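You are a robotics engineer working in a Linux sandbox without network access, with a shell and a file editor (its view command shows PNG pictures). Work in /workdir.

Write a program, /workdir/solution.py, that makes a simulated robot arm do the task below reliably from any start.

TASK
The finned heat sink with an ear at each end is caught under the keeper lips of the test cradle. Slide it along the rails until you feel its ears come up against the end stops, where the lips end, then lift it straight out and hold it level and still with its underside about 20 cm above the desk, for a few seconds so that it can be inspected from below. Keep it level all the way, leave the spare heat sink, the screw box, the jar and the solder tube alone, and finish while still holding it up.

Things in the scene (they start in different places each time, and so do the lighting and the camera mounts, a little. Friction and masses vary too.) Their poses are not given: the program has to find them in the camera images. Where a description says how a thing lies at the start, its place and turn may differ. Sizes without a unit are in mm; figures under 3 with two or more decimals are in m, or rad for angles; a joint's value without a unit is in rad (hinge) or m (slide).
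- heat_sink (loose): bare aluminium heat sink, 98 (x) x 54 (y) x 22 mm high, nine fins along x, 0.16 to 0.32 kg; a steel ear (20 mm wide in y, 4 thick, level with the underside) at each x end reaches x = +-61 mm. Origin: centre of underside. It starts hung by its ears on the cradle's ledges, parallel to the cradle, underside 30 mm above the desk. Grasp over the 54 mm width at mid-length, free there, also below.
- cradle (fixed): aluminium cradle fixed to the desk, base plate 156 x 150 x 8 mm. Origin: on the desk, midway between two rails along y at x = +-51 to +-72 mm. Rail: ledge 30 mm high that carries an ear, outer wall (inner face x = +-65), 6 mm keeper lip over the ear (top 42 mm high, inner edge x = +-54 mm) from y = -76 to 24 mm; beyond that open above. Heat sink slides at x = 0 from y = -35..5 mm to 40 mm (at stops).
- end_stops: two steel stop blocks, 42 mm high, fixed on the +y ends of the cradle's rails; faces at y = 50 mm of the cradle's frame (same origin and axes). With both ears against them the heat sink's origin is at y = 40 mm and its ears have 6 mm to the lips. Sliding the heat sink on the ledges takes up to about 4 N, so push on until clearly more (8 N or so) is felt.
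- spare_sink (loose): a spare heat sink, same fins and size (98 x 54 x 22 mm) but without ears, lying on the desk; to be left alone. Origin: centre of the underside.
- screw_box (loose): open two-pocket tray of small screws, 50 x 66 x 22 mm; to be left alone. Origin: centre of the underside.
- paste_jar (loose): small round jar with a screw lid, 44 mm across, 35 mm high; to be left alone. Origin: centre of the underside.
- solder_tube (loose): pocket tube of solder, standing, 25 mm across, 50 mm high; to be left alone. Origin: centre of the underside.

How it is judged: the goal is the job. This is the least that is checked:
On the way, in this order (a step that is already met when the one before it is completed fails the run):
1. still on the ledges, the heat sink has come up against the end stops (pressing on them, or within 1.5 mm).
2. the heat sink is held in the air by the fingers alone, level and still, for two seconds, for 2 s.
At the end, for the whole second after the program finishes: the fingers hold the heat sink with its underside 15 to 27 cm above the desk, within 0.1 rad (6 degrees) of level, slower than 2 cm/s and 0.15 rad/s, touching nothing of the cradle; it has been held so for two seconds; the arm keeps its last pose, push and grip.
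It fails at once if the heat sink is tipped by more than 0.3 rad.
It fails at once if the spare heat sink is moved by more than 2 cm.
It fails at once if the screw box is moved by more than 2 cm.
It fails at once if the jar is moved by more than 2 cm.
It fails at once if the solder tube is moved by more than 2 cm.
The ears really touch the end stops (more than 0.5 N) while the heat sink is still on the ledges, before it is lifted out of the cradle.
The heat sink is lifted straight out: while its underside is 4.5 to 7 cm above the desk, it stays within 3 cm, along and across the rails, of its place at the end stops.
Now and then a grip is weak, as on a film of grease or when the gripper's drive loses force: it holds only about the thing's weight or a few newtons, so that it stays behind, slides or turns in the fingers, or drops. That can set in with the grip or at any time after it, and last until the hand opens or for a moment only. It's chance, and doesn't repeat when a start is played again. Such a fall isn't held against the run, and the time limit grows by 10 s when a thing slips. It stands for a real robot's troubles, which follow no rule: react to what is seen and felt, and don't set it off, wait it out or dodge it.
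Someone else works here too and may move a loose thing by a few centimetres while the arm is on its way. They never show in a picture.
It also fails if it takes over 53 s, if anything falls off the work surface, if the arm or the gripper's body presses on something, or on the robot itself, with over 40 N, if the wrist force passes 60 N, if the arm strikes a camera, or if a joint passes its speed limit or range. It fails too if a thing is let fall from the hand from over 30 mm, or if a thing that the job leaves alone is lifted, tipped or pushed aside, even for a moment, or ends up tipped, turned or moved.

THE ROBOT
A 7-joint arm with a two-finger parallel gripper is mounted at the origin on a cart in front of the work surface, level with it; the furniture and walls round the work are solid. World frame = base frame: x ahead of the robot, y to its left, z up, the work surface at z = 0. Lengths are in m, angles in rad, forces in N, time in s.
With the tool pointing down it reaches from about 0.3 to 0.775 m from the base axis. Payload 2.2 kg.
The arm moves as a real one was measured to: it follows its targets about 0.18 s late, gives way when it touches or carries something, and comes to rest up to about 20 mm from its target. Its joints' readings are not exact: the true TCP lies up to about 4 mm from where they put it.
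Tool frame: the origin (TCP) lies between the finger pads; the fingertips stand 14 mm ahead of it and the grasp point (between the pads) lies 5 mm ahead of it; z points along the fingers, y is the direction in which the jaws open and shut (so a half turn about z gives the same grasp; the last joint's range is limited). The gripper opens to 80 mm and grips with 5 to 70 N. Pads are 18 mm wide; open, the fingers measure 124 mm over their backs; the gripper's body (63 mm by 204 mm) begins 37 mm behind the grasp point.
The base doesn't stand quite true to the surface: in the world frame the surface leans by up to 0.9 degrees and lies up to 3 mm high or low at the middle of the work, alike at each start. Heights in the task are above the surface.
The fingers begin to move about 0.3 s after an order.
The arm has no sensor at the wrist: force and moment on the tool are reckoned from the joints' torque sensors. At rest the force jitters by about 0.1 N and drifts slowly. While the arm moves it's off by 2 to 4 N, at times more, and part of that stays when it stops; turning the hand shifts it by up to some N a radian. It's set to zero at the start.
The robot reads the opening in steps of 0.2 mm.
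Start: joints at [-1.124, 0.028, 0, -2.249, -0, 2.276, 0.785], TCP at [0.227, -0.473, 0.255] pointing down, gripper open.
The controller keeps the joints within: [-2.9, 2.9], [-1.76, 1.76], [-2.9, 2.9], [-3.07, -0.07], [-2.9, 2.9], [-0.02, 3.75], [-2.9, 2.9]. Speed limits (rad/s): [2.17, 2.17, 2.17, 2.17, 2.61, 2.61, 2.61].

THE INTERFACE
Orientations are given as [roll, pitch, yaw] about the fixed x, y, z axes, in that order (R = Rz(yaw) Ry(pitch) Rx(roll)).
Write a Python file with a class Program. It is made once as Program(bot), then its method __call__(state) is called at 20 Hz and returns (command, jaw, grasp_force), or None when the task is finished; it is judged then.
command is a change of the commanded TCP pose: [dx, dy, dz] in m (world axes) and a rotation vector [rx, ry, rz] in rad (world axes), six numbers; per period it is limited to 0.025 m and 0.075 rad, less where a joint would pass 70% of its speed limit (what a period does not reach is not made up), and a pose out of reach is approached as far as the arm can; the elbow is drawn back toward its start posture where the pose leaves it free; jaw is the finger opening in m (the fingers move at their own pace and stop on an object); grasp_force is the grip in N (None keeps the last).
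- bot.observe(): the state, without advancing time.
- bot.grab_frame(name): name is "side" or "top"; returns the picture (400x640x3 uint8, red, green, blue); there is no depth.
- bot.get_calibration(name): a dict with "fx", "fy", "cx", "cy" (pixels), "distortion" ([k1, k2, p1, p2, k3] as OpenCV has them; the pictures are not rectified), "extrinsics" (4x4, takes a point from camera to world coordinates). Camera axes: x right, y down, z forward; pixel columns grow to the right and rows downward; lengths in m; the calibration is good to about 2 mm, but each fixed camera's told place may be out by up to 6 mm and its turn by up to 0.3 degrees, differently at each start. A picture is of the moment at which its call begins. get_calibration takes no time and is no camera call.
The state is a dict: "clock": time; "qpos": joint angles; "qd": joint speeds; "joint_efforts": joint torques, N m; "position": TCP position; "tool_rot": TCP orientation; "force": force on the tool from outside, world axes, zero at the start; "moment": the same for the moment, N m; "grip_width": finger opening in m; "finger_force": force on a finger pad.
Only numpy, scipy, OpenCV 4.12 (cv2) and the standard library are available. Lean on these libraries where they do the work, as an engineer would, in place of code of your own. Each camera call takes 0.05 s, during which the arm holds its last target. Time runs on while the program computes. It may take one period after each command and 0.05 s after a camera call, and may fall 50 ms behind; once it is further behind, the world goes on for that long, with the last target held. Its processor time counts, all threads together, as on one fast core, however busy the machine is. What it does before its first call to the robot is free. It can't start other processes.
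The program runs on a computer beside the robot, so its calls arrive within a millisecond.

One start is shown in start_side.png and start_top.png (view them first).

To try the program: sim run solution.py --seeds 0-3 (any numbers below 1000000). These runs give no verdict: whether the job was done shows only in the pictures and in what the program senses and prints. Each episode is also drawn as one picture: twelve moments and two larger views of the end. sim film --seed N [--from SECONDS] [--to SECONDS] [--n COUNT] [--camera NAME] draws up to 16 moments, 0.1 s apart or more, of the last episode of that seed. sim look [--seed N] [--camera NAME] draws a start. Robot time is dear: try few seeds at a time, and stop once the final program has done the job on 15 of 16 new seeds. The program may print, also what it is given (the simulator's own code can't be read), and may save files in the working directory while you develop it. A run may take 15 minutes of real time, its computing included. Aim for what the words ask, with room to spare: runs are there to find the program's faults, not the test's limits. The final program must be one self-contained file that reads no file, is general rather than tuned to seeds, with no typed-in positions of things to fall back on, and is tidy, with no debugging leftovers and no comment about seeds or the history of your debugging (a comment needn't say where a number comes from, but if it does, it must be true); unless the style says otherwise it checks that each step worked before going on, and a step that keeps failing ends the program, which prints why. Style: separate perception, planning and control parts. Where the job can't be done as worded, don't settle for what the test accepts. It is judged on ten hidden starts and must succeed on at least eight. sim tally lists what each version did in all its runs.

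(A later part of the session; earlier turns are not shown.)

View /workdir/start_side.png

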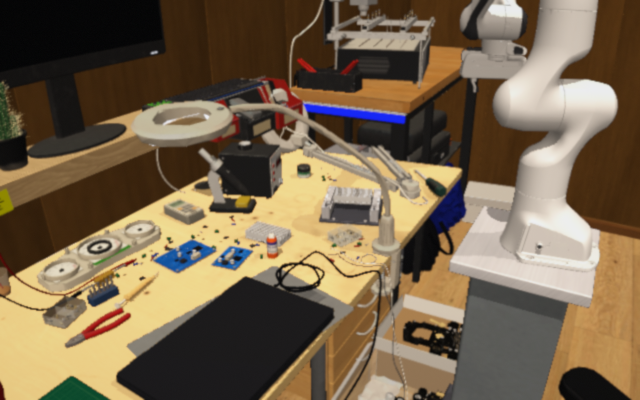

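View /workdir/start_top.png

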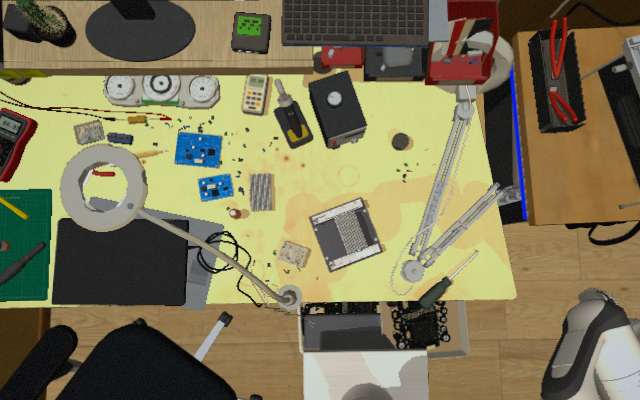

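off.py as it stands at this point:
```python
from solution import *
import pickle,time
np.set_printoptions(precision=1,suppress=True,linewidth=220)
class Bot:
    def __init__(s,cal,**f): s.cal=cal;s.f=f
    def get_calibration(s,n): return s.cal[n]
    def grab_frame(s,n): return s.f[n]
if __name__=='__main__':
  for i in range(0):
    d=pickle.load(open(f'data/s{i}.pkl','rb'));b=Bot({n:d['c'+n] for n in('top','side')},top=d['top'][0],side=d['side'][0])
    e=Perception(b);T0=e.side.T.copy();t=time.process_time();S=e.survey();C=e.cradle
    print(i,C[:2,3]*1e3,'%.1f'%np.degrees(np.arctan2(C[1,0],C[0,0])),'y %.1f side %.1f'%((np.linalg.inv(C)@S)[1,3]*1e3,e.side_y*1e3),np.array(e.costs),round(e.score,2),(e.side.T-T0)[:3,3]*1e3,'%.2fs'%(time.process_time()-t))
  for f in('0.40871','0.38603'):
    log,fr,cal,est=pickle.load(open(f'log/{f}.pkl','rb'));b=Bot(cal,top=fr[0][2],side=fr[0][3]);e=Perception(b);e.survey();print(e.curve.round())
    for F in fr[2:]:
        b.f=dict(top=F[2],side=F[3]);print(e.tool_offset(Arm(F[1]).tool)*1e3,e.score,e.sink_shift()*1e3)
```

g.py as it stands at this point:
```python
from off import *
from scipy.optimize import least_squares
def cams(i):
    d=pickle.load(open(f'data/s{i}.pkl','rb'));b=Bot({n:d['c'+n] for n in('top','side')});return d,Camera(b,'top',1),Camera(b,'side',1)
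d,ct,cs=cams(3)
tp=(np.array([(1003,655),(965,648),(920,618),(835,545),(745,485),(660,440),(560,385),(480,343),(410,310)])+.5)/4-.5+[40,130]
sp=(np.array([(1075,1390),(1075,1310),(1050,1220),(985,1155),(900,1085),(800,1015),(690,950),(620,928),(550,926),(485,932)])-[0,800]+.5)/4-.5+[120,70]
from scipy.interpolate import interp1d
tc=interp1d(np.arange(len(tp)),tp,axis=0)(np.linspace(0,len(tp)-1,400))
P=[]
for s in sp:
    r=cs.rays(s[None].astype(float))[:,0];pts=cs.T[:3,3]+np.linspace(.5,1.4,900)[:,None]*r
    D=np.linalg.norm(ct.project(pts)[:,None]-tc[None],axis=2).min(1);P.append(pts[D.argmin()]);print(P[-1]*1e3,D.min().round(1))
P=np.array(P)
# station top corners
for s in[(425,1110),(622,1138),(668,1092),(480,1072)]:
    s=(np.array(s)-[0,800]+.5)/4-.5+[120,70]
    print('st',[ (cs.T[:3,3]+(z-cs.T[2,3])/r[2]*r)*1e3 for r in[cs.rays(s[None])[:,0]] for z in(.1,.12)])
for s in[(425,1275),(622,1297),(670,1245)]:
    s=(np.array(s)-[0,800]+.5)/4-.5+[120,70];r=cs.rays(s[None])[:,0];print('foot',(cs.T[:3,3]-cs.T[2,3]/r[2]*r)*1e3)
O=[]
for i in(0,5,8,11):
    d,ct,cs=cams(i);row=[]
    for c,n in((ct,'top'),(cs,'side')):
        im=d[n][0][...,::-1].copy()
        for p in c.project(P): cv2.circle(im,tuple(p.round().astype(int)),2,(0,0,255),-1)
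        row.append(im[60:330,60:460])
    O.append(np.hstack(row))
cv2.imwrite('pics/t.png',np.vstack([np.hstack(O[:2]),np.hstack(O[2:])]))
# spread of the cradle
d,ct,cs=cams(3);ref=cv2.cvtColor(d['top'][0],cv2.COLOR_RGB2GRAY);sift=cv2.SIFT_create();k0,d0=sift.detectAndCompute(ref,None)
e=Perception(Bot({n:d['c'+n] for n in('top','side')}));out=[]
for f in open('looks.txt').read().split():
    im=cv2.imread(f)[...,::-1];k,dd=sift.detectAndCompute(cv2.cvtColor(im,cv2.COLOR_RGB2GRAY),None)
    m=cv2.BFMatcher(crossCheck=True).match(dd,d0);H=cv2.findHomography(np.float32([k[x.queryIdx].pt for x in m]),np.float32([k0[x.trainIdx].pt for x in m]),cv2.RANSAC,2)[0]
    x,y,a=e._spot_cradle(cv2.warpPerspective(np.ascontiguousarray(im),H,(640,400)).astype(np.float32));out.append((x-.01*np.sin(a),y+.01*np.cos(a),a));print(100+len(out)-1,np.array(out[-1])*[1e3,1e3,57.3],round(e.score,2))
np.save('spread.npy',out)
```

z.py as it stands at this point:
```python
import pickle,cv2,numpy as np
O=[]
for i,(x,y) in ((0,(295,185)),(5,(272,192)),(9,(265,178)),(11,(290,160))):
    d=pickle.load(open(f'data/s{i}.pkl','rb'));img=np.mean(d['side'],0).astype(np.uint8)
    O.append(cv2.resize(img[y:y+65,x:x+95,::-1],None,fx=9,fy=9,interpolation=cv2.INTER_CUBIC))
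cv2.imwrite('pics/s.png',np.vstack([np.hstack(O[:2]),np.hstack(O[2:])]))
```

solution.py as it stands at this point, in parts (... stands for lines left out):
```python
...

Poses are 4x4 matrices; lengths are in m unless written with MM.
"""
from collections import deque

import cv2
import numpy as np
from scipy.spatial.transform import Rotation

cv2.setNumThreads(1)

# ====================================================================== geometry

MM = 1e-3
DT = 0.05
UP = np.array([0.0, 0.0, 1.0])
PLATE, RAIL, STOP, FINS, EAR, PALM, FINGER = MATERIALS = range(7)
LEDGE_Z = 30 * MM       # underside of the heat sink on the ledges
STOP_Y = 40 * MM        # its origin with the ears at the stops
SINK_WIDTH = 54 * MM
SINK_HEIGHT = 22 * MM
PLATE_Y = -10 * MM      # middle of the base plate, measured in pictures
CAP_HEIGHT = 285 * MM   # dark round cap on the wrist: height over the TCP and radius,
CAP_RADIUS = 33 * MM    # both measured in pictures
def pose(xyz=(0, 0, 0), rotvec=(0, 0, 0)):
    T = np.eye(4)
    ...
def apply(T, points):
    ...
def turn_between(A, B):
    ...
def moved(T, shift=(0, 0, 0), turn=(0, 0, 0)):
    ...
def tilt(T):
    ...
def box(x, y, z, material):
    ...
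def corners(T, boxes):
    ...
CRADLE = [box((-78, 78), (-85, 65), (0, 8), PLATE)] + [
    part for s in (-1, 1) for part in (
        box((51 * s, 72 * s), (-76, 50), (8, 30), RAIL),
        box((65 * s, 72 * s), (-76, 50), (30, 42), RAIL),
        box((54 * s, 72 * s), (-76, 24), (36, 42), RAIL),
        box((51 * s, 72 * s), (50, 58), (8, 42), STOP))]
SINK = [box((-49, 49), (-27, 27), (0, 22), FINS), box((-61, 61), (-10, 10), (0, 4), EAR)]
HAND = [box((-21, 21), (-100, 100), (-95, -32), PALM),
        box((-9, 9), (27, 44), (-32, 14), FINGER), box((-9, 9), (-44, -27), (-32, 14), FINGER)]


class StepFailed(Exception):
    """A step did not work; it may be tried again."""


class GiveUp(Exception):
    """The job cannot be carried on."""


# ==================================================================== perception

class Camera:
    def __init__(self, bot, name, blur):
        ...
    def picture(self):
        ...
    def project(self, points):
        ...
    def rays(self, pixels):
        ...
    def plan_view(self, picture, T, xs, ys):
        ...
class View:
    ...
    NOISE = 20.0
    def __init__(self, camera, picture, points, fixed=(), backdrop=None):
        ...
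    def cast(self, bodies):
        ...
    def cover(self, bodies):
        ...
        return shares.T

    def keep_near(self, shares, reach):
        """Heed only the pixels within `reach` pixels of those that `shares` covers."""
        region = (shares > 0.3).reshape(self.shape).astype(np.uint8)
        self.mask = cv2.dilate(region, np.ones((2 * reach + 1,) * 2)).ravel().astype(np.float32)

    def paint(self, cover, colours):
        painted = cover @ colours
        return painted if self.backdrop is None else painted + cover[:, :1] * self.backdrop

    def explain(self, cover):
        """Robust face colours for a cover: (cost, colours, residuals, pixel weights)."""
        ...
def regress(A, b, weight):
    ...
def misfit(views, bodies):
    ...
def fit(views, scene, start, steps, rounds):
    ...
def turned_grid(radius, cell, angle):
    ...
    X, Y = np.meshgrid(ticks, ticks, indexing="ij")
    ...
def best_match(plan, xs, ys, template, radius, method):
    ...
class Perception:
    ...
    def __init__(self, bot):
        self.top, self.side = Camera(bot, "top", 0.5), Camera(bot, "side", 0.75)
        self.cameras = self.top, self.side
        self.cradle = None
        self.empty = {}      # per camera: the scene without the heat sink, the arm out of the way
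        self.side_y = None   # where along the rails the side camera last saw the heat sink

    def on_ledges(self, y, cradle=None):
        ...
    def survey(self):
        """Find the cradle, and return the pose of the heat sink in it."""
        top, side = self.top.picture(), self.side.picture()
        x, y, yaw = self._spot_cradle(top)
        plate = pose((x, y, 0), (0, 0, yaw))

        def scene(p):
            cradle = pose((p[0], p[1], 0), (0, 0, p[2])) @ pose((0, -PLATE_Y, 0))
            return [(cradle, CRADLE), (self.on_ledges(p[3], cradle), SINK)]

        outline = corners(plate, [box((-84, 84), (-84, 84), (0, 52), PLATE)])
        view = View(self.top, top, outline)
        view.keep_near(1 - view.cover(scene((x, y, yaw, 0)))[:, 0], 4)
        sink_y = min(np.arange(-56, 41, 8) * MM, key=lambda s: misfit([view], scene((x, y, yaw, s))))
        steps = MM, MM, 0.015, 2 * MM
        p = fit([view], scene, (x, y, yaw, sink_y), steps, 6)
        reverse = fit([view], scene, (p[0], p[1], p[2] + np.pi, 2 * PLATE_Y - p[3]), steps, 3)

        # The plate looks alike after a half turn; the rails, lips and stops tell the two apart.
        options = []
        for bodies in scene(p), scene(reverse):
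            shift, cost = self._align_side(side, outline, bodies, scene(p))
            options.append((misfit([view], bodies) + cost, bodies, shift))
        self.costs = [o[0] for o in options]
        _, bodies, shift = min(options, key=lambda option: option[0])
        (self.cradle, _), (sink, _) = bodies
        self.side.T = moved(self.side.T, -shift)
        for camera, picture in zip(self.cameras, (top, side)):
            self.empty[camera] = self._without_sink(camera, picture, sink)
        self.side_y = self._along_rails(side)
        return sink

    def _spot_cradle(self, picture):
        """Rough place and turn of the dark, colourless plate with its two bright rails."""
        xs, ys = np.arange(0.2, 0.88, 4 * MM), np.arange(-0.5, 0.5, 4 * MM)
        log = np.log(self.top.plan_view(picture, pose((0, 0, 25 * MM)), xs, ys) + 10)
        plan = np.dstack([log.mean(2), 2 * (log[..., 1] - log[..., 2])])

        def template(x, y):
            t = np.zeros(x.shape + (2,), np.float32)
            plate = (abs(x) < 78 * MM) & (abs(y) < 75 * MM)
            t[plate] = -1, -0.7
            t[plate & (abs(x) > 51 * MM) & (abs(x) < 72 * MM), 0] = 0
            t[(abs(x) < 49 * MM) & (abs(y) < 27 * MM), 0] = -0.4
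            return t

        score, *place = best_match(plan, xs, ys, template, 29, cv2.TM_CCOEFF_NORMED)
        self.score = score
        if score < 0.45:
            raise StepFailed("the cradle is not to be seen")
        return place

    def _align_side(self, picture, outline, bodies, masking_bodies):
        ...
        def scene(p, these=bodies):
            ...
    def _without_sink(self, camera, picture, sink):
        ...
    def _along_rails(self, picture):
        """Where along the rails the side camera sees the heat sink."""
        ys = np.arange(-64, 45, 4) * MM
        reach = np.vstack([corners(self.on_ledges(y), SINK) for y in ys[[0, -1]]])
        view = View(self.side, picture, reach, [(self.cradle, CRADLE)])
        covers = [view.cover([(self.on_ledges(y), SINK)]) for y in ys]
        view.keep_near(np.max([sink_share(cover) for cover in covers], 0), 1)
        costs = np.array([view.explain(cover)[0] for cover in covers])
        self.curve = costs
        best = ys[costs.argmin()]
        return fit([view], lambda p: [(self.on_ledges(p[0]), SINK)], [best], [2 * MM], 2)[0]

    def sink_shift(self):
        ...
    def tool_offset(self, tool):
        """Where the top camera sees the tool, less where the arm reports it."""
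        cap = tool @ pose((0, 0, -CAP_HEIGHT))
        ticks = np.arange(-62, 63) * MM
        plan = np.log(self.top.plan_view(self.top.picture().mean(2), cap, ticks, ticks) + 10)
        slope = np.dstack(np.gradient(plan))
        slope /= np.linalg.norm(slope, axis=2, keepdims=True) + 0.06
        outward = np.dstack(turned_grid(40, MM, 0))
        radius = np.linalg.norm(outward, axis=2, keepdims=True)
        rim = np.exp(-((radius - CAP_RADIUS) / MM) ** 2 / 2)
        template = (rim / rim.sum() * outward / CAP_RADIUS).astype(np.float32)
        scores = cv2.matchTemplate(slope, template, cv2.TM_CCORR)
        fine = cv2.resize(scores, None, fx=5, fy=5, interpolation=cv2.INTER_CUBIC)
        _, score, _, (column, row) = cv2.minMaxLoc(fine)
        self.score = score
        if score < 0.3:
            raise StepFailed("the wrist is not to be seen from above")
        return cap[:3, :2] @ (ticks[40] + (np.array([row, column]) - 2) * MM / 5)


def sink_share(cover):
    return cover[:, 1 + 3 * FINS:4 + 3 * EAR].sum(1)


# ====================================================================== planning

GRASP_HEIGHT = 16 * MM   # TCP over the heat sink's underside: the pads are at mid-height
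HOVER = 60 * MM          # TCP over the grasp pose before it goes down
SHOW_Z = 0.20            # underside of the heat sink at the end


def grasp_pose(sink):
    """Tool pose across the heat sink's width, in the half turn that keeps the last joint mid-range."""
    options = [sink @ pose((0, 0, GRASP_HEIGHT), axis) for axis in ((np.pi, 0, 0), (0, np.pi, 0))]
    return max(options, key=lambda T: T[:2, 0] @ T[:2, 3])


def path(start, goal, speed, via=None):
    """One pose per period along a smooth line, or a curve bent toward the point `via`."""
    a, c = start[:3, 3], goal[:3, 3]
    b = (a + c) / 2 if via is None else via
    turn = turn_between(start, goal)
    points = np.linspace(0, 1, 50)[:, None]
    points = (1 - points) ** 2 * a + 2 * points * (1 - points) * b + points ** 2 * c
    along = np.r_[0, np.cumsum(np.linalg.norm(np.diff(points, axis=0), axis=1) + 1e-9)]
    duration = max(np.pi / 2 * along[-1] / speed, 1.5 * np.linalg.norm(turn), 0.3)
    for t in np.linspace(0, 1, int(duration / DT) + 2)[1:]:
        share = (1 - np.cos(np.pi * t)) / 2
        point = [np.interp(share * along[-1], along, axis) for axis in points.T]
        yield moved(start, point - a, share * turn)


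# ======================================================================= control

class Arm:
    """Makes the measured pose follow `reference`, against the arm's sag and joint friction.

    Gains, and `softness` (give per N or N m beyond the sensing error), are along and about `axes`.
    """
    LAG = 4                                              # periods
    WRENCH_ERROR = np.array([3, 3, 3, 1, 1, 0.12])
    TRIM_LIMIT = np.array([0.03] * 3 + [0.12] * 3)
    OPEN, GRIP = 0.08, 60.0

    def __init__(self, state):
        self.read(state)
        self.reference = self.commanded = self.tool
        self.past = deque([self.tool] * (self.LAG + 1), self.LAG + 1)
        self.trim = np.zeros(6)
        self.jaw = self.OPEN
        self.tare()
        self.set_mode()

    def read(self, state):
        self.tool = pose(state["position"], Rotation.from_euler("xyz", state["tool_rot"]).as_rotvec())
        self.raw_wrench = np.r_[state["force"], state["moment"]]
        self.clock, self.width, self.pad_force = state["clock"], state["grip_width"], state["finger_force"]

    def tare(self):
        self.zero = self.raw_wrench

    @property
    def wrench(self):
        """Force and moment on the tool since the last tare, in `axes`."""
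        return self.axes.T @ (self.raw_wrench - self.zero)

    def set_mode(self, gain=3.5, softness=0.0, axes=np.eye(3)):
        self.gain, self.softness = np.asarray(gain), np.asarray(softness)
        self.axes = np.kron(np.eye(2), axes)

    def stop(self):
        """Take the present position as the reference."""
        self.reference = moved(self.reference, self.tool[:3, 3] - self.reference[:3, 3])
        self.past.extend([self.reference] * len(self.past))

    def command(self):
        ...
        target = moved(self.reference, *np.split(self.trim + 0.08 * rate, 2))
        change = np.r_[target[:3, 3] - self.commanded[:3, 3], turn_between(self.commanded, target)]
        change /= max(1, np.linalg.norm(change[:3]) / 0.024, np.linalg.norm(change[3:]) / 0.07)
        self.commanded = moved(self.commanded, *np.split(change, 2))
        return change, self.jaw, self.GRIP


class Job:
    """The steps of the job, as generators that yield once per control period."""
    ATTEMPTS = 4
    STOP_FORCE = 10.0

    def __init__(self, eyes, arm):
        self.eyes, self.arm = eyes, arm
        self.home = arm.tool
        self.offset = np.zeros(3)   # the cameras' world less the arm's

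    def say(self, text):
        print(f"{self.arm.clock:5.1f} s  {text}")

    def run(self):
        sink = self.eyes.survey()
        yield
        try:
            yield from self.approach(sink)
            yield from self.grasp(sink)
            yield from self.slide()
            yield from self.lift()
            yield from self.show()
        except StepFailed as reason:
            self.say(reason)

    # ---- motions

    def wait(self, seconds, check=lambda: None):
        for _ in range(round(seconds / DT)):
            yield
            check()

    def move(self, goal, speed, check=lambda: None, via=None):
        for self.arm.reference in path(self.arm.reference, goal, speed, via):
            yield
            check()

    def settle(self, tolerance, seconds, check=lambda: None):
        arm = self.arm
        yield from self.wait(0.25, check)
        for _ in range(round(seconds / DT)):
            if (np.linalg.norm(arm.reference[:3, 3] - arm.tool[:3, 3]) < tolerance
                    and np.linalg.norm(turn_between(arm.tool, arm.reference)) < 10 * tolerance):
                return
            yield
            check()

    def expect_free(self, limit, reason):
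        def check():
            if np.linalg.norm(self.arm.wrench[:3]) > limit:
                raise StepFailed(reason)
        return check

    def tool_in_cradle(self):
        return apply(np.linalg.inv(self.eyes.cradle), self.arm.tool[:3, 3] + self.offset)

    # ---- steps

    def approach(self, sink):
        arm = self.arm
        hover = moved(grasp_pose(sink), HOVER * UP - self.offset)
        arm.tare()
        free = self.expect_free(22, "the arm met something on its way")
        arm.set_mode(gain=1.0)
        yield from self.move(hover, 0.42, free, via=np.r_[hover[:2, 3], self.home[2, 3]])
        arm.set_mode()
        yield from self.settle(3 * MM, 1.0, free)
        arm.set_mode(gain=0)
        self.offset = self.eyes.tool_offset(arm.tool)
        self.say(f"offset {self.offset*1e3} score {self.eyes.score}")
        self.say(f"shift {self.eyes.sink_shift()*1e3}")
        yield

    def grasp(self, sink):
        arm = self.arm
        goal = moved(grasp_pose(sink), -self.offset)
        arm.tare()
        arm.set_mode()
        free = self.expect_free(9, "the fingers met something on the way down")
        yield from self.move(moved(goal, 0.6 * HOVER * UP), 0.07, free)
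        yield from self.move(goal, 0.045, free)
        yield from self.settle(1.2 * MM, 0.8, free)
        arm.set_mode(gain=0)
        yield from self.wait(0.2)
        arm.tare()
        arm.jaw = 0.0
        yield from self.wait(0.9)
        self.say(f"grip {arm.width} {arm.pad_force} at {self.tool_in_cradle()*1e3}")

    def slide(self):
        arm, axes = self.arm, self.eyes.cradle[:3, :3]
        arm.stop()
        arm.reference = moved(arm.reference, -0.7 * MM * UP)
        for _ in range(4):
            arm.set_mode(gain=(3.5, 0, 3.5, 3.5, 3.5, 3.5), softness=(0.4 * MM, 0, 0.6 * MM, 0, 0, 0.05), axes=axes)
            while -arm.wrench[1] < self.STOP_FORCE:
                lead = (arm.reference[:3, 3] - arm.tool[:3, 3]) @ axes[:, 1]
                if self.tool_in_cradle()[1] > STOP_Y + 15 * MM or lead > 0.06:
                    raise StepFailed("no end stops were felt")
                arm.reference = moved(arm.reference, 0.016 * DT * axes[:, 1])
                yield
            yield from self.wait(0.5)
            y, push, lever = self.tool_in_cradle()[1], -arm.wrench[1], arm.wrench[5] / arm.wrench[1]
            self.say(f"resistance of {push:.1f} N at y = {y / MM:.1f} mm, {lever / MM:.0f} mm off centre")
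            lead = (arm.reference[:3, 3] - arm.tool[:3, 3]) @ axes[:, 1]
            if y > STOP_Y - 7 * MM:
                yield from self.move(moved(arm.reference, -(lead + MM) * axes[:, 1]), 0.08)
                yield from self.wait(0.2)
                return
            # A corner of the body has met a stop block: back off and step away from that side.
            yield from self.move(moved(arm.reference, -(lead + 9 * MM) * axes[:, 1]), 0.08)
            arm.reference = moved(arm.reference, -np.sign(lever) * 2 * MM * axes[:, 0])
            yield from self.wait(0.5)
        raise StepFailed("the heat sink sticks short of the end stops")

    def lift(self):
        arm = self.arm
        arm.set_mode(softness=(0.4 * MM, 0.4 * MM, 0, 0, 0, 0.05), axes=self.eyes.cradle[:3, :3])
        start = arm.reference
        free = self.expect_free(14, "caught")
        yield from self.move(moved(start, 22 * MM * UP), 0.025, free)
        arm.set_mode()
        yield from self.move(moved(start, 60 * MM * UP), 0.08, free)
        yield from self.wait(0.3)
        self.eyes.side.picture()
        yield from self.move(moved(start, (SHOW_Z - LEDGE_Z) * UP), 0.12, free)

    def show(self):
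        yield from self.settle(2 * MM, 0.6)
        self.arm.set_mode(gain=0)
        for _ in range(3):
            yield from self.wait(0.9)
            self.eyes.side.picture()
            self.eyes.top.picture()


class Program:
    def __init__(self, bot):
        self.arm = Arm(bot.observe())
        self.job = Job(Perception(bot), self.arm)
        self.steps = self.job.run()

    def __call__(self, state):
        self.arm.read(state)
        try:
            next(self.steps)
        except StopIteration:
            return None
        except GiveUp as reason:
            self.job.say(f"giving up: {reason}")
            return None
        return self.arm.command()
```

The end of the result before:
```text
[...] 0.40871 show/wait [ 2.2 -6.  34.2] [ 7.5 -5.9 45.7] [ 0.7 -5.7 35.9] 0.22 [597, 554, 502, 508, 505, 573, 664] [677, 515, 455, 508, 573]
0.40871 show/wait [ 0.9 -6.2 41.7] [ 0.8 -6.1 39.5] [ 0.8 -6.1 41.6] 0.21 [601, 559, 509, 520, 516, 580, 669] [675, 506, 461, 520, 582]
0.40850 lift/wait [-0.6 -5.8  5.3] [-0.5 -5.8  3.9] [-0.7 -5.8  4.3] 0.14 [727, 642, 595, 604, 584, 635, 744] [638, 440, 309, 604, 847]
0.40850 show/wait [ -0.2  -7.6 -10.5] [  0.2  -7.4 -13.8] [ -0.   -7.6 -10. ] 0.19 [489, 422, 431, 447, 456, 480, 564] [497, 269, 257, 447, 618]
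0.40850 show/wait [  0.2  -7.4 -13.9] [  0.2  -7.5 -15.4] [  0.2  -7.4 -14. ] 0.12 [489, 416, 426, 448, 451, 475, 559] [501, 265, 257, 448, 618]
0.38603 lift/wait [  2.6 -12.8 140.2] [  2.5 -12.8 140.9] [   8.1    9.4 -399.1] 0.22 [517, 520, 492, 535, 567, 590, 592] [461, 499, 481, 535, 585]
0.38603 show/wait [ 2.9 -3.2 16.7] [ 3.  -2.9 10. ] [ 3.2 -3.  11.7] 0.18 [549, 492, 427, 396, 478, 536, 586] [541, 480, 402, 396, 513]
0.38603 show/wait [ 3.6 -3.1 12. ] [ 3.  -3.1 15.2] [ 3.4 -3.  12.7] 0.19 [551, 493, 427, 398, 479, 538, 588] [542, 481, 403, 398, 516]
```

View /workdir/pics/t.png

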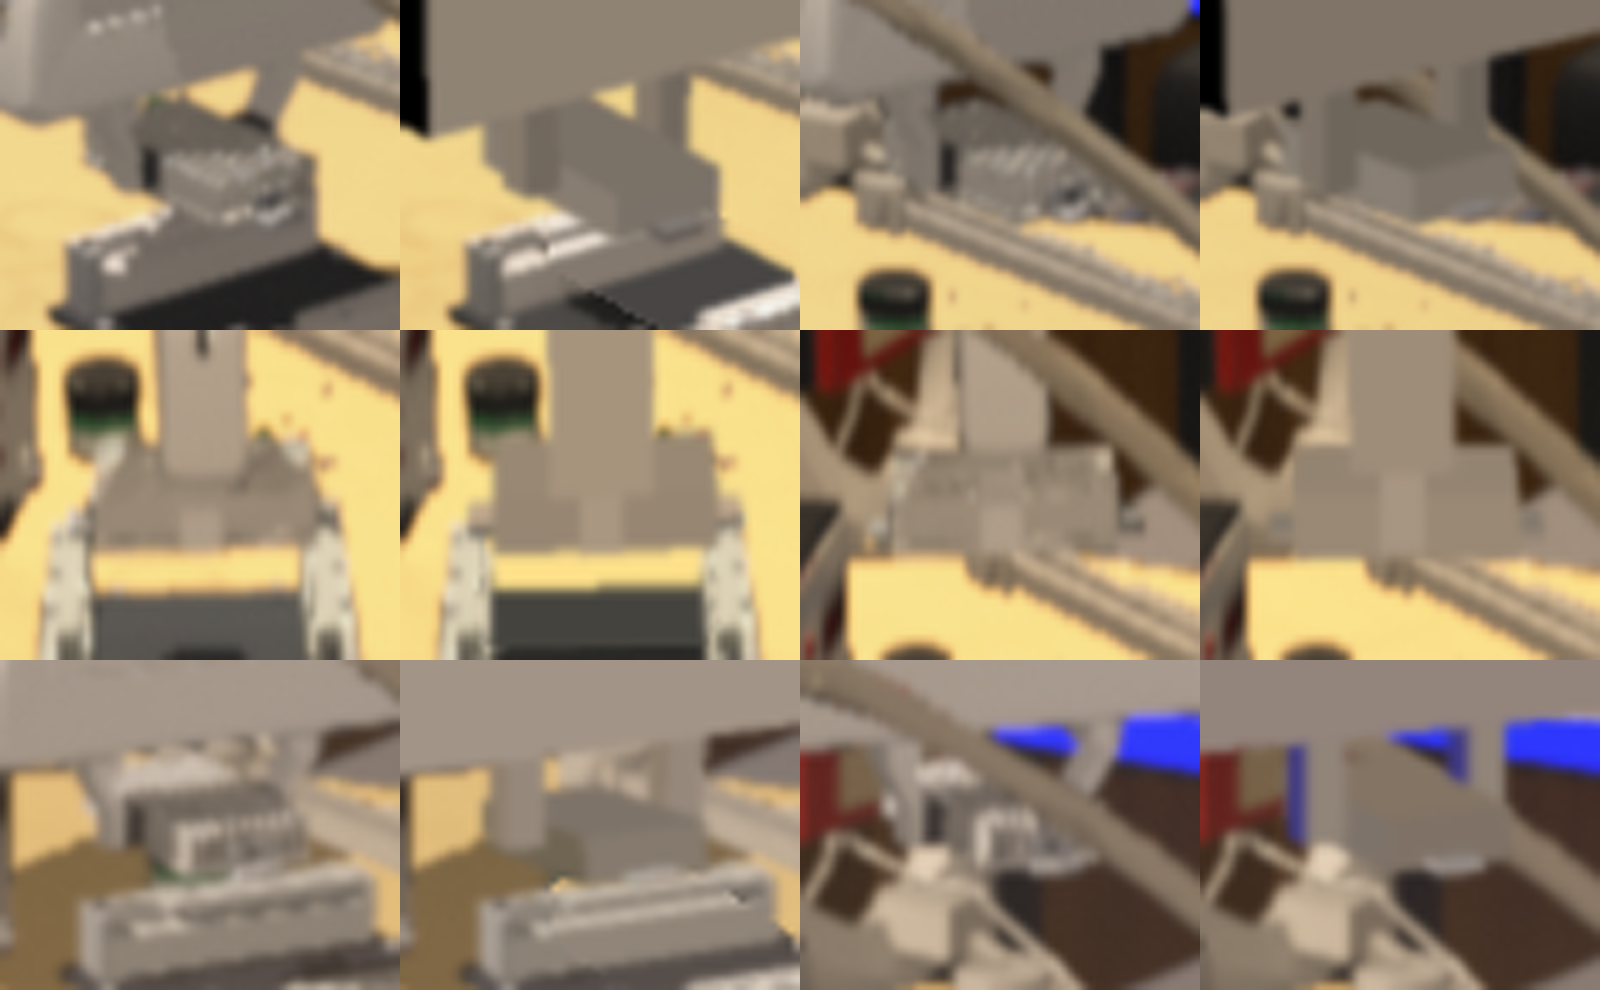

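```bash
cd /workdir; python3 - <<'E'
s=open('solution.py').read()
def rep(a,b):
    global s
    assert s.count(a)==1,a
    s=s.replace(a,b)
rep('''HAND = [box((-21, 21), (-100, 100), (-95, -32), PALM),
        box((-9, 9), (27, 44), (-32, 14), FINGER), box((-9, 9), (-44, -27), (-32, 14), FINGER)]
''','''HAND = [box((-19, 19), (-98, 98), (-95, -33), PALM)] + [
    part for s in (-1, 1) for part in (
        box((-9, 9), (27 * s, 38 * s), (-10, 14), FINGER),
        box((-10, 10), (31 * s, 48 * s), (-33, -10), FINGER))]


def polyline(*points):
    """Closely spaced points along a line through points given in mm."""
    return np.vstack([np.linspace(a, b, 8) for a, b in zip(points, points[1:])]) * MM


# Fixed furniture that the arm has to keep away from, triangulated from the two cameras:
# the magnifier lamp's gooseneck and the near top edges of the soldering station.
GOOSENECK = polyline((289, 197, 0), (289, 197, 97), (294, 196, 144), (307, 210, 198), (335, 238, 237),
                     (370, 272, 277), (404, 317, 318), (436, 366, 355), (471, 428, 373))
STATION = polyline((729, -39, 115), (700, 63, 115), (842, 116, 115))
KEEP_OUT, KEEP_OUT_RADIUS = np.vstack([GOOSENECK, STATION]), 9 * MM
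''')
rep('''class GiveUp(Exception):''','''class WeakGrip(StepFailed):
    """The heat sink is in the fingers, but they do not hold it firmly."""


class GiveUp(Exception):''')
rep('''    def paint(self''','''    def ignore(self, pixels, radius):
        """Leave out the pixels along a line through `pixels`."""
        line = np.round(pixels - (self.window[1].start, self.window[0].start)).astype(np.int32)
        cv2.polylines(self.mask.reshape(self.shape), [line], False, 0, 2 * radius + 1)

    def paint(self''')
rep("        self.costs = [o[0] for o in options]\n","")
rep("        self.curve = costs\n","")
s=s.replace("        self.score = score\n","")
rep('''        self.side_y = None ''','''        self.colour = None   # of the heat sink from above
        self.side_y = None ''')
rep('''        self.side_y = self._along_rails(side)
        return sink
''','''        fins = self.top.plan_view(top, sink @ pose((0, 0, SINK_HEIGHT)),
                                  np.arange(-40, 41) * MM, np.arange(-20, 21) * MM)
        self.colour = fins.mean((0, 1))
        self.side_y = self._along_rails(side)
        return sink

    def find_sink(self):
        """Pose of the heat sink however it lies in or near the cradle, and whether it is on the ledges."""
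        pictures = [camera.picture() for camera in self.cameras]
        x, y, yaw = self._spot_sink(pictures[0])

        def lying(p):
            return [(self.cradle @ pose(p[:3], (0, 0, p[3])) @ pose(rotvec=(p[4], p[5], 0))
                     @ pose((0, 0, -SINK_HEIGHT / 2)), SINK)]

        def hanging(p):
            return [(self.cradle @ pose((p[0], p[1], LEDGE_Z), (0, 0, p[2])), SINK)]

        reach = corners(self.cradle @ pose((x, y, 0), (0, 0, yaw)), [box((-65, 65), (-38, 38), (0, 70), FINS)])
        views = [View(camera, picture, reach, [(self.cradle, CRADLE)], self.empty[camera])
                 for camera, picture in zip(self.cameras, pictures)]
        views[1].ignore(self.side.project(GOOSENECK), 4)
        starts = [(x, y, z * MM, yaw, roll, 0) for z in (14, 30, 42, 53) for roll in (-0.4, 0, 0.4)]
        starts.sort(key=lambda p: misfit(views, lying(p)))
        steps = 1.5 * MM, 1.5 * MM, 2 * MM, 0.03, 0.06, 0.04
        free = min((lying(fit(views, lying, p, steps, 6)) for p in starts[:2]), key=lambda b: misfit(views, b))
        p = fit(views, hanging, (0, y, 0), (MM, MM, 0.02), 5)
        fits_rails = abs(p[0]) < 6 * MM and abs(p[2]) < 0.2 and -80 * MM < p[1] < STOP_Y + 4 * MM
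        self.info = (np.linalg.inv(self.cradle) @ free[0][0], p, misfit(views, hanging(p)), misfit(views, free), views)
        if fits_rails and misfit(views, hanging(p)) < 1.06 * misfit(views, free):
            self.side_y = self._along_rails(pictures[1])
            return hanging((p[0], p[1], 0))[0][0], True
        return free[0][0], False

    def _spot_sink(self, picture):
        """Rough place and turn, in the cradle's frame, of what is new and has the heat sink's colour."""
        ticks = np.arange(-0.24, 0.24, 3 * MM)
        plane = self.cradle @ pose((0, 0, LEDGE_Z + SINK_HEIGHT))
        now, empty = (np.log(cv2.GaussianBlur(self.top.plan_view(p, plane, ticks, ticks), (5, 5), 1) + 10)
                      for p in (picture, self.empty[self.top]))
        contrast = now - np.log(self.colour + 10)
        alike = (np.ptp(contrast, axis=2) < 0.15) & (abs(contrast.mean(2)) < 0.45)
        new = abs(now - empty).max(2) > 0.1

        def template(x, y):
            body = ((abs(x) < 49 * MM) & (abs(y) < 27 * MM)).astype(np.float32)
            return body / body.sum()

        score, *place = best_match((alike & new).astype(np.float32), ticks, ticks, template, 19, cv2.TM_CCORR)
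        if score < 0.5:
            raise StepFailed("the heat sink is not to be seen")
        return place

    def sink_in_hand(self, tool, expected, turns=(0,)):
        """Pose of the held heat sink, which can only have slid or turned in the plane of the pads."""
        def scene(p):
            return [(expected @ pose((p[0], 0, p[1]), (0, p[2], 0)), SINK)]

        reach = corners(expected, [box((-70, 70), (-35, 35), (-25, 35), FINS)])
        view = View(self.side, self.side.picture(), reach, [(tool, HAND)], self.empty[self.side])
        view.keep_near(sink_share(view.cover(scene((0, -2 * MM, 0)))), 6)
        view.ignore(self.side.project(GOOSENECK), 5)
        starts = [(0, z * MM, turn) for z in (0, -5, -10, -15) for turn in turns]
        start = min(starts, key=lambda p: misfit([view], scene(p)))
        return scene(fit([view], scene, start, (2 * MM, 2 * MM, 0.04), 8))[0][0]
''')
a=s.index("GRASP_HEIGHT =");b=s.index("def path(")
s=s[:a]+'''HOVER = 60 * MM          # TCP over the grasp pose before it goes down
SHOW_Z = 0.20            # underside of the heat sink at the end
CLEARANCE = 25 * MM      # wanted between the arm and the furniture
LEANS = 0, 0.1, -0.1, 0.2, -0.2, 0.3, -0.3, 0.4, 0.48, 0.55

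# The arm's modified Denavit-Hartenberg parameters (a, d, alpha in quarter turns), and
# capsules (frame, end, end, radius) round its forearm, wrist and hand; frame 7 is the tool's.
LINKS = (0, .333, 0), (0, 0, -1), (0, .316, 1), (.0825, 0, 1), (-.0825, .384, -1), (0, 0, 1), (.088, 0, 1)
LINK_POSES = [pose((a, 0, 0), (alpha * np.pi / 2, 0, 0)) @ pose((0, 0, d)) for a, d, alpha in LINKS]
TOOL_MOUNT = pose((0, 0, 0.2054), (0, 0, -np.pi / 4))
CAPSULES = [(frame, np.linspace(a, b, 7), radius) for frame, a, b, radius in (
    (4, (0, 0, 0), (0, .08, 0), .052), (4, (0, .085, 0), (0, .06, -.14), .042),
    (4, (0, .04, -.16), (0, 0, -.26), .058), (5, (0, 0, 0), (.088, 0, 0), .05),
    (7, (0, 0, -.11), (0, 0, -.25), .047), (7, (0, -.078, -.055), (0, .078, -.055), .028),
    (7, (0, -.078, -.08), (0, .078, -.08), .028))]


def arm_frames(q):
    frames = [np.eye(4)]
    for link, angle in zip(LINK_POSES, q):
        frames.append(frames[-1] @ link @ pose(rotvec=(0, 0, angle)))
    return np.array(frames[1:] + [frames[-1] @ TOOL_MOUNT])


def clearance(tool):
    """Distance from the furniture of the arm at a tool pose, with the elbow up, where it settles."""
    bearing = np.arctan2(tool[1, 3], tool[0, 3])
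    q = np.array([bearing, 0.4, 0, -2.2, 0, 2.5, np.pi / 4 + bearing - np.arctan2(tool[1, 0], tool[0, 0])])
    free = [0, 1, 3, 4, 5, 6]
    for _ in range(12):
        frames = arm_frames(q)
        error = np.r_[tool[:3, 3] - frames[7, :3, 3], turn_between(frames[7], tool)]
        if np.abs(error).max() < MM:
            break
        axes = frames[free, :3, 2]
        J = np.hstack([np.cross(axes, frames[7, :3, 3] - frames[free, :3, 3]), axes]).T
        q[free] += np.clip(np.linalg.solve(J.T @ J + 1e-4 * np.eye(6), J.T @ error), -0.4, 0.4)
    return min(cdist(apply(frames[k], line), KEEP_OUT).min() - radius
               for k, line, radius in CAPSULES) - KEEP_OUT_RADIUS


def plan_grip(sink, at_stops):
    """Tool pose in the heat sink's frame: across its width, at mid-length.

    The hand leans about the jaws' axis, which leaves the heat sink level, as far as is needed to
    keep the arm off the furniture. A leaning hand grips higher, so its body clears the fins.
    """
    outward = sink[:2, 0] @ sink[:2, 3] > 0   # picks the half turn that keeps the last joint mid-range
    down = pose(rotvec=(np.pi, 0, 0) if outward else (0, np.pi, 0))
    stages = [sink] + [moved(at_stops, z * UP) for z in (0, 0.04, 0.09, SHOW_Z - LEDGE_Z)]
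    options = []
    for lean in LEANS:
        grip = pose((0, 0, (11 + 7 * abs(lean)) * MM)) @ down @ pose(rotvec=(0, -lean, 0)) @ pose((0, 0, -5 * MM))
        options.append((min(clearance(stage @ grip) for stage in stages), grip))
        if options[-1][0] > CLEARANCE:
            break
    room, grip = max(options, key=lambda option: option[0])
    if room < -5 * MM:
        raise GiveUp("the heat sink cannot be reached without touching the furniture")
    return grip


'''+s[b:]
rep("from scipy.spatial.transform","from scipy.spatial.distance import cdist\nfrom scipy.spatial.transform")
rep('''        self.jaw = self.OPEN
        self.tare()''','''        self.jaw = self.OPEN
        self.tare()''')
rep('''        self.read(state)
        self.reference =''','''        self.recent = deque(maxlen=6)
        self.read(state)
        self.reference =''')
rep('''        self.clock, self.width, self.pad_force = state["clock"], state["grip_width"], state["finger_force"]
''','''        self.clock, self.width = state["clock"], state["grip_width"]
        self.recent.append(np.r_[state["position"], state["finger_force"]])

    @property
    def speed(self):
        return np.linalg.norm(self.recent[-1][:3] - self.recent[0][:3]) / (DT * self.recent.maxlen)

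    @property
    def pad_force(self):
        """The highest of the last few readings."""
        return max(reading[3] for reading in self.recent)
''')
a=s.index("class Job:");b=s.index("class Program:")
s=s[:a]+'''class Job:
    """The steps of the job, as generators that yield once per control period."""
    ATTEMPTS = 4
    STOP_FORCE = 12.0    # a reading; up to 4 N of it may be the sensing error of a moving arm
    SLIDE_SPEED = 0.016
    SHOW_TIME = 3.2

    def __init__(self, eyes, arm):
        self.eyes, self.arm = eyes, arm
        self.home = arm.tool
        self.offset = np.zeros(3)   # the cameras' world less the arm's
        self.grip = None            # tool pose in the heat sink's frame
        self.lift_start = None      # tool pose from which the heat sink was lifted
        self.stops_felt = False

    def say(self, text):
        print(f"{self.arm.clock:5.1f} s  {text}")

    def run(self):
        sink = None
        for _ in range(self.ATTEMPTS):
            try:
                before = sink
                sink, on_ledges = self.eyes.find_sink() if self.eyes.cradle is not None else (self.eyes.survey(), True)
                confirmed = before is not None and np.linalg.norm(sink[:3, 3] - before[:3, 3]) < 3 * MM
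                yield from self.attempt(sink, on_ledges, look_again=on_ledges and not confirmed)
                self.say("done: holding the heat sink up")
                return
            except StepFailed as reason:
                self.say(reason)
            yield from self.put_back()
            yield from self.retreat()
        raise GiveUp(f"{self.ATTEMPTS} attempts have failed")

    def attempt(self, sink, on_ledges, look_again):
        if not (on_ledges or self.stops_felt):
            raise StepFailed("the heat sink is not on the ledges")
        at_stops = self.eyes.on_ledges(STOP_Y)
        self.grip = plan_grip(sink, at_stops)
        self.say(f"heat sink found {'on' if on_ledges else 'off'} the ledges; "
                 f"the hand will lean by {np.pi - tilt(self.grip):.2f} rad")
        yield
        yield from self.approach(sink)
        if look_again and abs(self.eyes.sink_shift()) > 5 * MM:
            raise StepFailed("the heat sink has been moved")
        yield from self.descend(sink)
        if on_ledges:
            yield from self.bring_to_stops(sink)
        else:
            yield from self.close()
        yield from self.lift(moved(at_stops, (SHOW_Z - LEDGE_Z) * UP))
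        yield from self.show()

    # ---- motions and checks

    def wait(self, seconds, check=lambda: None):
        for _ in range(round(seconds / DT)):
            yield
            check()

    def move(self, goal, speed, check=lambda: None, via=None):
        for waypoint in path(self.arm.reference, goal, speed, via):
            self.arm.reference = waypoint
            yield
            check()

    def settle(self, tolerance, seconds, check=lambda: None):
        arm = self.arm
        yield from self.wait(0.25, check)
        for _ in range(round(seconds / DT)):
            if (np.linalg.norm(arm.reference[:3, 3] - arm.tool[:3, 3]) < tolerance
                    and np.linalg.norm(turn_between(arm.tool, arm.reference)) < 10 * tolerance):
                return
            yield
            check()

    def guard(self, limit, reason, *other_checks):
        def check():
            for other in other_checks:
                other()
            if np.linalg.norm(self.arm.wrench[:3]) > limit:
                raise StepFailed(reason)
        return check

    def check_width(self):
        if abs(self.arm.width - SINK_WIDTH) > 5 * MM:
            raise StepFailed(f"the heat sink is not in the fingers (opening {self.arm.width / MM:.0f} mm)")

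    def check_grip(self):
        self.check_width()
        if self.arm.pad_force < 0.7 * Arm.GRIP:
            raise WeakGrip(f"the grip is weak ({self.arm.pad_force:.0f} N)")

    def tool_for(self, sink):
        return moved(sink @ self.grip, -self.offset)

    def held_sink(self):
        """Where the heat sink is if it sits in the fingers as planned."""
        return moved(self.arm.tool, self.offset) @ np.linalg.inv(self.grip)

    def in_cradle(self, T):
        return apply(np.linalg.inv(self.eyes.cradle), T[:3, 3])

    # ---- steps

    def approach(self, sink):
        """Go to hover over the heat sink, and tie the top camera to the arm there."""
        arm = self.arm
        hover = moved(self.tool_for(sink), HOVER * UP)
        free = self.guard(25, "the arm met something on its way")
        arm.tare()
        arm.set_mode(gain=1.0)
        yield from self.move(hover, 0.42, free, via=np.r_[hover[:2, 3], self.home[2, 3]])
        arm.set_mode()
        yield from self.settle(3 * MM, 0.8, free)
        self.offset = self.eyes.tool_offset(arm.tool)

    def descend(self, sink):
        arm, goal = self.arm, self.tool_for(sink)
        free = self.guard(10, "the fingers met something on the way down")
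        arm.tare()
        yield from self.move(goal, 0.055, free, via=goal[:3, 3] + 0.9 * HOVER * UP)
        yield from self.settle(1.5 * MM, 0.8, free)

    def close(self):
        arm = self.arm
        arm.set_mode(gain=0)
        arm.jaw = 0.0
        yield from self.wait(0.3)
        arm.tare()
        yield from self.wait(0.6)
        self.check_width()

    def open(self):
        self.arm.set_mode(gain=0)
        self.arm.jaw = Arm.OPEN
        yield from self.wait(0.7)
        if self.arm.width < SINK_WIDTH + 8 * MM:
            yield from self.wait(0.6)

    def bring_to_stops(self, sink):
        """Grip and slide; a grip that goes weak on the way is let go and taken anew."""
        arm = self.arm
        yield from self.close()
        arm.stop()
        arm.reference = moved(arm.reference, self.eyes.cradle[:3, :3] @ (-self.in_cradle(sink)[0], 0, -0.7 * MM))
        for _ in range(3):
            try:
                yield from self.slide()
                return
            except WeakGrip as reason:
                self.say(f"{reason}: gripping anew")
            yield from self.ease_off(0)
            yield from self.open()
            yield from self.close()
        raise StepFailed("the grip stays weak")

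    def slide(self):
        """Push along the rails on a straight line until the ears are felt at the end stops."""
        arm, axes = self.arm, self.eyes.cradle[:3, :3]
        check = self.guard(30, "the heat sink jams", self.check_grip)
        arm.set_mode(gain=(3.5, 0, 3.5, 3.5, 3.5, 3.5), softness=(0.4 * MM, 0, 0.6 * MM, 0, 0, 0.05), axes=axes)
        for _ in range(4):
            while -arm.wrench[1] < self.STOP_FORCE or arm.speed > self.SLIDE_SPEED / 4:
                if self.in_cradle(self.held_sink())[1] > STOP_Y + 12 * MM or self.lead() > 60 * MM:
                    raise StepFailed("no end stops were felt")
                arm.reference = moved(arm.reference, self.SLIDE_SPEED * DT * axes[:, 1])
                yield from self.wait(DT, check)
            yield from self.wait(0.5, check)
            y, lever = self.in_cradle(self.held_sink())[1], arm.wrench[5] / arm.wrench[1]
            self.say(f"felt {-arm.wrench[1]:.0f} N at y = {y / MM:.1f} mm, {lever / MM:.0f} mm off centre")
            if y > STOP_Y - 8 * MM:
                self.stops_felt = True
                yield from self.ease_off(MM)
                self.check_grip()
                return
            # The body has only 2 mm of play between the stop blocks, and a corner has met one.
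            yield from self.ease_off(10 * MM)
            arm.reference = moved(arm.reference, -np.sign(lever) * 2 * MM * axes[:, 0])
            yield from self.wait(0.4, check)
        raise StepFailed("the heat sink sticks short of the end stops")

    def lead(self):
        """How far the reference is ahead of the tool along the rails."""
        return (self.arm.reference[:3, 3] - self.arm.tool[:3, 3]) @ self.eyes.cradle[:3, 1]

    def ease_off(self, gap):
        yield from self.move(moved(self.arm.reference, -(self.lead() + gap) * self.eyes.cradle[:3, 1]), 0.08)
        yield from self.wait(0.2)

    def lift(self, shown):
        """Rise slowly until clear of the rails, then on up to put the heat sink at `shown`."""
        arm = self.arm
        self.lift_start = arm.reference
        check = self.guard(16, "the heat sink is caught", self.check_grip)
        arm.set_mode(softness=(0.4 * MM, 0.4 * MM, 0, 0, 0, 0.05), axes=self.eyes.cradle[:3, :3])
        yield from self.move(moved(arm.reference, 24 * MM * UP), 0.028, check)
        arm.set_mode(gain=2.0)
        yield from self.move(self.tool_for(shown), 0.12, check, via=arm.reference[:3, 3] + 0.08 * UP)

    def show(self):
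        """Hold still, watching the heat sink; level it if it has turned in the fingers."""
        arm = self.arm
        for _ in range(3):
            arm.set_mode()
            yield from self.settle(3 * MM, 0.5, self.check_grip)
            arm.set_mode(gain=0)
            yield from self.wait(0.3, self.check_grip)
            sink = self.look_at_held(self.held_sink(), turns=np.linspace(-0.3, 0.3, 7))
            slid = np.linalg.inv(self.held_sink()) @ sink
            self.say(f"seen {sink[2, 3] / MM:.0f} mm up, {tilt(sink):.3f} rad off level, "
                     f"{-slid[2, 3] / MM:.1f} mm low in the fingers")
            if -slid[2, 3] > 15 * MM:
                raise WeakGrip("the heat sink has slid to the fingertips")
            if tilt(sink) > 0.065:
                level = moved(sink, turn=np.cross(sink[:3, 2], UP))
                goal = level @ np.linalg.inv(sink) @ moved(arm.tool, self.offset)
                arm.set_mode()
                yield from self.move(moved(goal, -self.offset), 0.05, self.check_grip)
            elif (yield from self.stays_still(sink)):
                return
        raise WeakGrip("the heat sink keeps moving in the fingers")

    def look_at_held(self, expected, turns=(0,)):
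        return self.eyes.sink_in_hand(moved(self.arm.tool, self.offset), expected, turns)

    def stays_still(self, sink):
        until = self.arm.clock + self.SHOW_TIME
        while self.arm.clock < until:
            yield from self.wait(0.5, self.check_grip)
            now = self.look_at_held(sink)
            self.say(f"   {(now[:3,3]-sink[:3,3])*1e3} {turn_between(sink, now)}")
            if abs(now[2, 3] - sink[2, 3]) > 3 * MM or np.linalg.norm(turn_between(sink, now)) > 0.06:
                return False
        return True

    def put_back(self):
        """Lower the heat sink to where it was lifted from, if it is still in the fingers."""
        arm, start = self.arm, self.lift_start
        self.lift_start = None
        arm.stop()
        arm.set_mode(gain=2.0)
        if start is None:
            return
        try:
            if arm.tool[2, 3] > start[2, 3] + 40 * MM:
                yield from self.move(moved(start, 40 * MM * UP), 0.15, self.check_width)
                arm.set_mode()
                yield from self.settle(1.5 * MM, 0.6, self.check_width)
                arm.tare()
            arm.set_mode()

            def touched():
                self.check_width()
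                if arm.wrench[2] > 9:
                    raise StepFailed

            touched()
            yield from self.move(start, 0.03, touched)
            yield from self.wait(0.2, touched)
        except StepFailed:
            arm.stop()

    def retreat(self):
        """Let go and return to the start pose, from where both cameras have a free view."""
        arm = self.arm
        yield from self.wait(0.2)
        if arm.jaw < Arm.OPEN:
            yield from self.open()
        arm.set_mode(gain=2.0)
        rise = LEDGE_Z + HOVER + 25 * MM - arm.reference[2, 3]
        if rise > 0:
            yield from self.move(moved(arm.reference, rise * UP), 0.12)
        arm.set_mode(gain=1.0)
        yield from self.move(self.home, 0.42, via=np.r_[arm.reference[:2, 3], self.home[2, 3]])
        yield from self.wait(0.2)


'''+s[b:]
open('solution.py','w').write(s)
E
cat > t3.py <<'E'
from off import *
for x,y,a in [(.478,.222,-.581),(.439,.14,-.49),(.4545,.105,-.42),(.62,-.03,-.6),(.572,-.02,-.56)]+list(np.load('spread.npy')):
    C=pose((x,y,0),(0,0,a));t=time.process_time();g=plan_grip(C@pose((0,-.035,.03)),C@pose((0,.04,.03)))
    print(np.array([x*1e3,y*1e3,a*57.3]),'%.2f %.0f %.2fs'%(np.arcsin(-g[0,2]),1e3*clearance(C@pose((0,.04,.03))@g),time.process_time()-t))
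for i in range(12):
    d=pickle.load(open(f'data/s{i}.pkl','rb'));b=Bot({n:d['c'+n] for n in('top','side')},top=d['top'][0],side=d['side'][0])
    e=Perception(b);S=e.survey();b.f=dict(top=d['top'][1],side=d['side'][1]);t=time.process_time();S2,on=e.find_sink();I=e.info
    print(i,on,(np.linalg.inv(S)@S2)[:3,3]*1e3,I[0][:3,3]*1e3,turn_between(np.eye(4),I[0])*1e3,round(I[2]/I[3],3),'%.2fs'%(time.process_time()-t))
E
OMP_NUM_THREADS=1 python3 t3.py
```

```text
[478.  222.  -33.3] 0.48 42 0.06s
[439.  140.  -28.1] 0.40 39 0.06s
[454.5 105.  -24.1] 0.20 26 0.03s
[620.  -30.  -34.4] -0.30 -2 0.07s
[572.  -20.  -32.1] -0.00 31 0.01s
[537.  -11.3 -30. ] -0.00 71 0.01s
[567.1  54.    5. ] -0.00 86 0.01s
[502.6  73.7 -15. ] -0.00 39 0.01s
[451.8  25.1  25. ] -0.00 40 0.01s
[536.2  41.1 -25. ] -0.00 90 0.01s
[456.  46.   0.] -0.00 28 0.01s
[496. -14.   0.] -0.00 91 0.01s
[565.4 -22.3  15. ] -0.00 102 0.01s
[533.7  49.8 -10. ] -0.00 73 0.01s
[522.3 181.8  10. ] 0.40 27 0.05s
[468. 146.   0.] 0.48 39 0.06s
[418.3  89.8  10. ] 0.55 26 0.07s
[535.1 -10.    5. ] -0.00 109 0.01s
[516.6  65.4  20. ] -0.00 39 0.01s
[453.4  93.7  15. ] 0.48 31 0.06s
[468.6 125.4  20. ] 0.55 25 0.06s
[555.  156.7  30. ] 0.30 30 0.04s
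[517.7  81.8 -10. ] -0.00 41 0.01s
[454.3  65.8  10. ] 0.20 27 0.02s
[528.6 125.4  20. ] 0.20 29 0.02s
[474.3  29.8  10. ] -0.00 45 0.01s
[503.1  42.    5. ] -0.00 52 0.01s
[531.4  -2.6 -20. ] -0.00 99 0.01s
[447.4  29.4 -20. ] -0.00 44 0.01s
[561.4  73.7  15. ] -0.00 65 0.01s
[519.4 -30.6 -20. ] -0.00 105 0.01s
[550.3  52.2  35. ] -0.00 67 0.01s
[499.   96.7  30. ] 0.40 31 0.05s
[516.9 162.   -5. ] 0.30 39 0.03s
[439.8   9.1  25. ] -0.00 49 0.01s
[548.9 -22.   -5. ] -0.00 104 0.01s
[460. 142.   0.] 0.48 36 0.06s
[487.8   5.1  25. ] -0.00 67 0.01s
[475.1 126.    5. ] 0.40 34 0.05s
[624.6 -42.6  20. ] -0.00 56 0.01s
[490.3  20.2  35. ] -0.00 57 0.01s
0 True [-0.5  0.   0. ] [-1.  -1.8 29.5] [48.3 15.9 -3. ] 1.012 0.51s
1 False [ 0.7 -4.  -9.9] [  0.7 -23.5  20.1] [-401.6  -23.1    6.6] 1.085 0.59s
2 True [-0.3 -0.8  0. ] [-0.5 -4.9 30.9] [-25.8  11.3   4.9] 1.004 0.66s
3 True [ 0.  -0.6  0. ] [ -0.8 -15.5  30.6] [39.4 10.4  1.5] 1.012 0.65s
4 True [0.6 0.3 0. ] [  1.5 -18.6  28.6] [22.1 19.7 -6.5] 1.03 0.72s
5 True [-0.3  1.   0. ] [  0.4 -35.3  27.6] [10.  15.1 -5.6] 1.042 0.69s
6 True [-0.2  0.   0. ] [-1.4 -8.3 30.1] [46.4  2.7 -3.1] 1.019 0.67s
7 True [ 0.  -0.2  0. ] [ 1.8 -1.7 27.8] [-21.4   1.8  -6.1] 1.024 0.73s
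8 True [ 0.1 -0.1  0. ] [  0.9 -26.8  18.7] [-369.1   -0.7   13.6] 1.039 0.63s
9 True [0.6 0.2 0. ] [-1.5  4.4 29.8] [64.1 -2.2  1.8] 1.017 0.75s
10 True [0.3 0.2 0. ] [ -1.4 -29.5  29.3] [45.4 -2.6 -0.5] 1.006 0.41s
11 True [-0.4 -0.5  0. ] [-1.6  3.4 31.2] [-36.9 -24.6  -3.7] 1.006 0.67s
```

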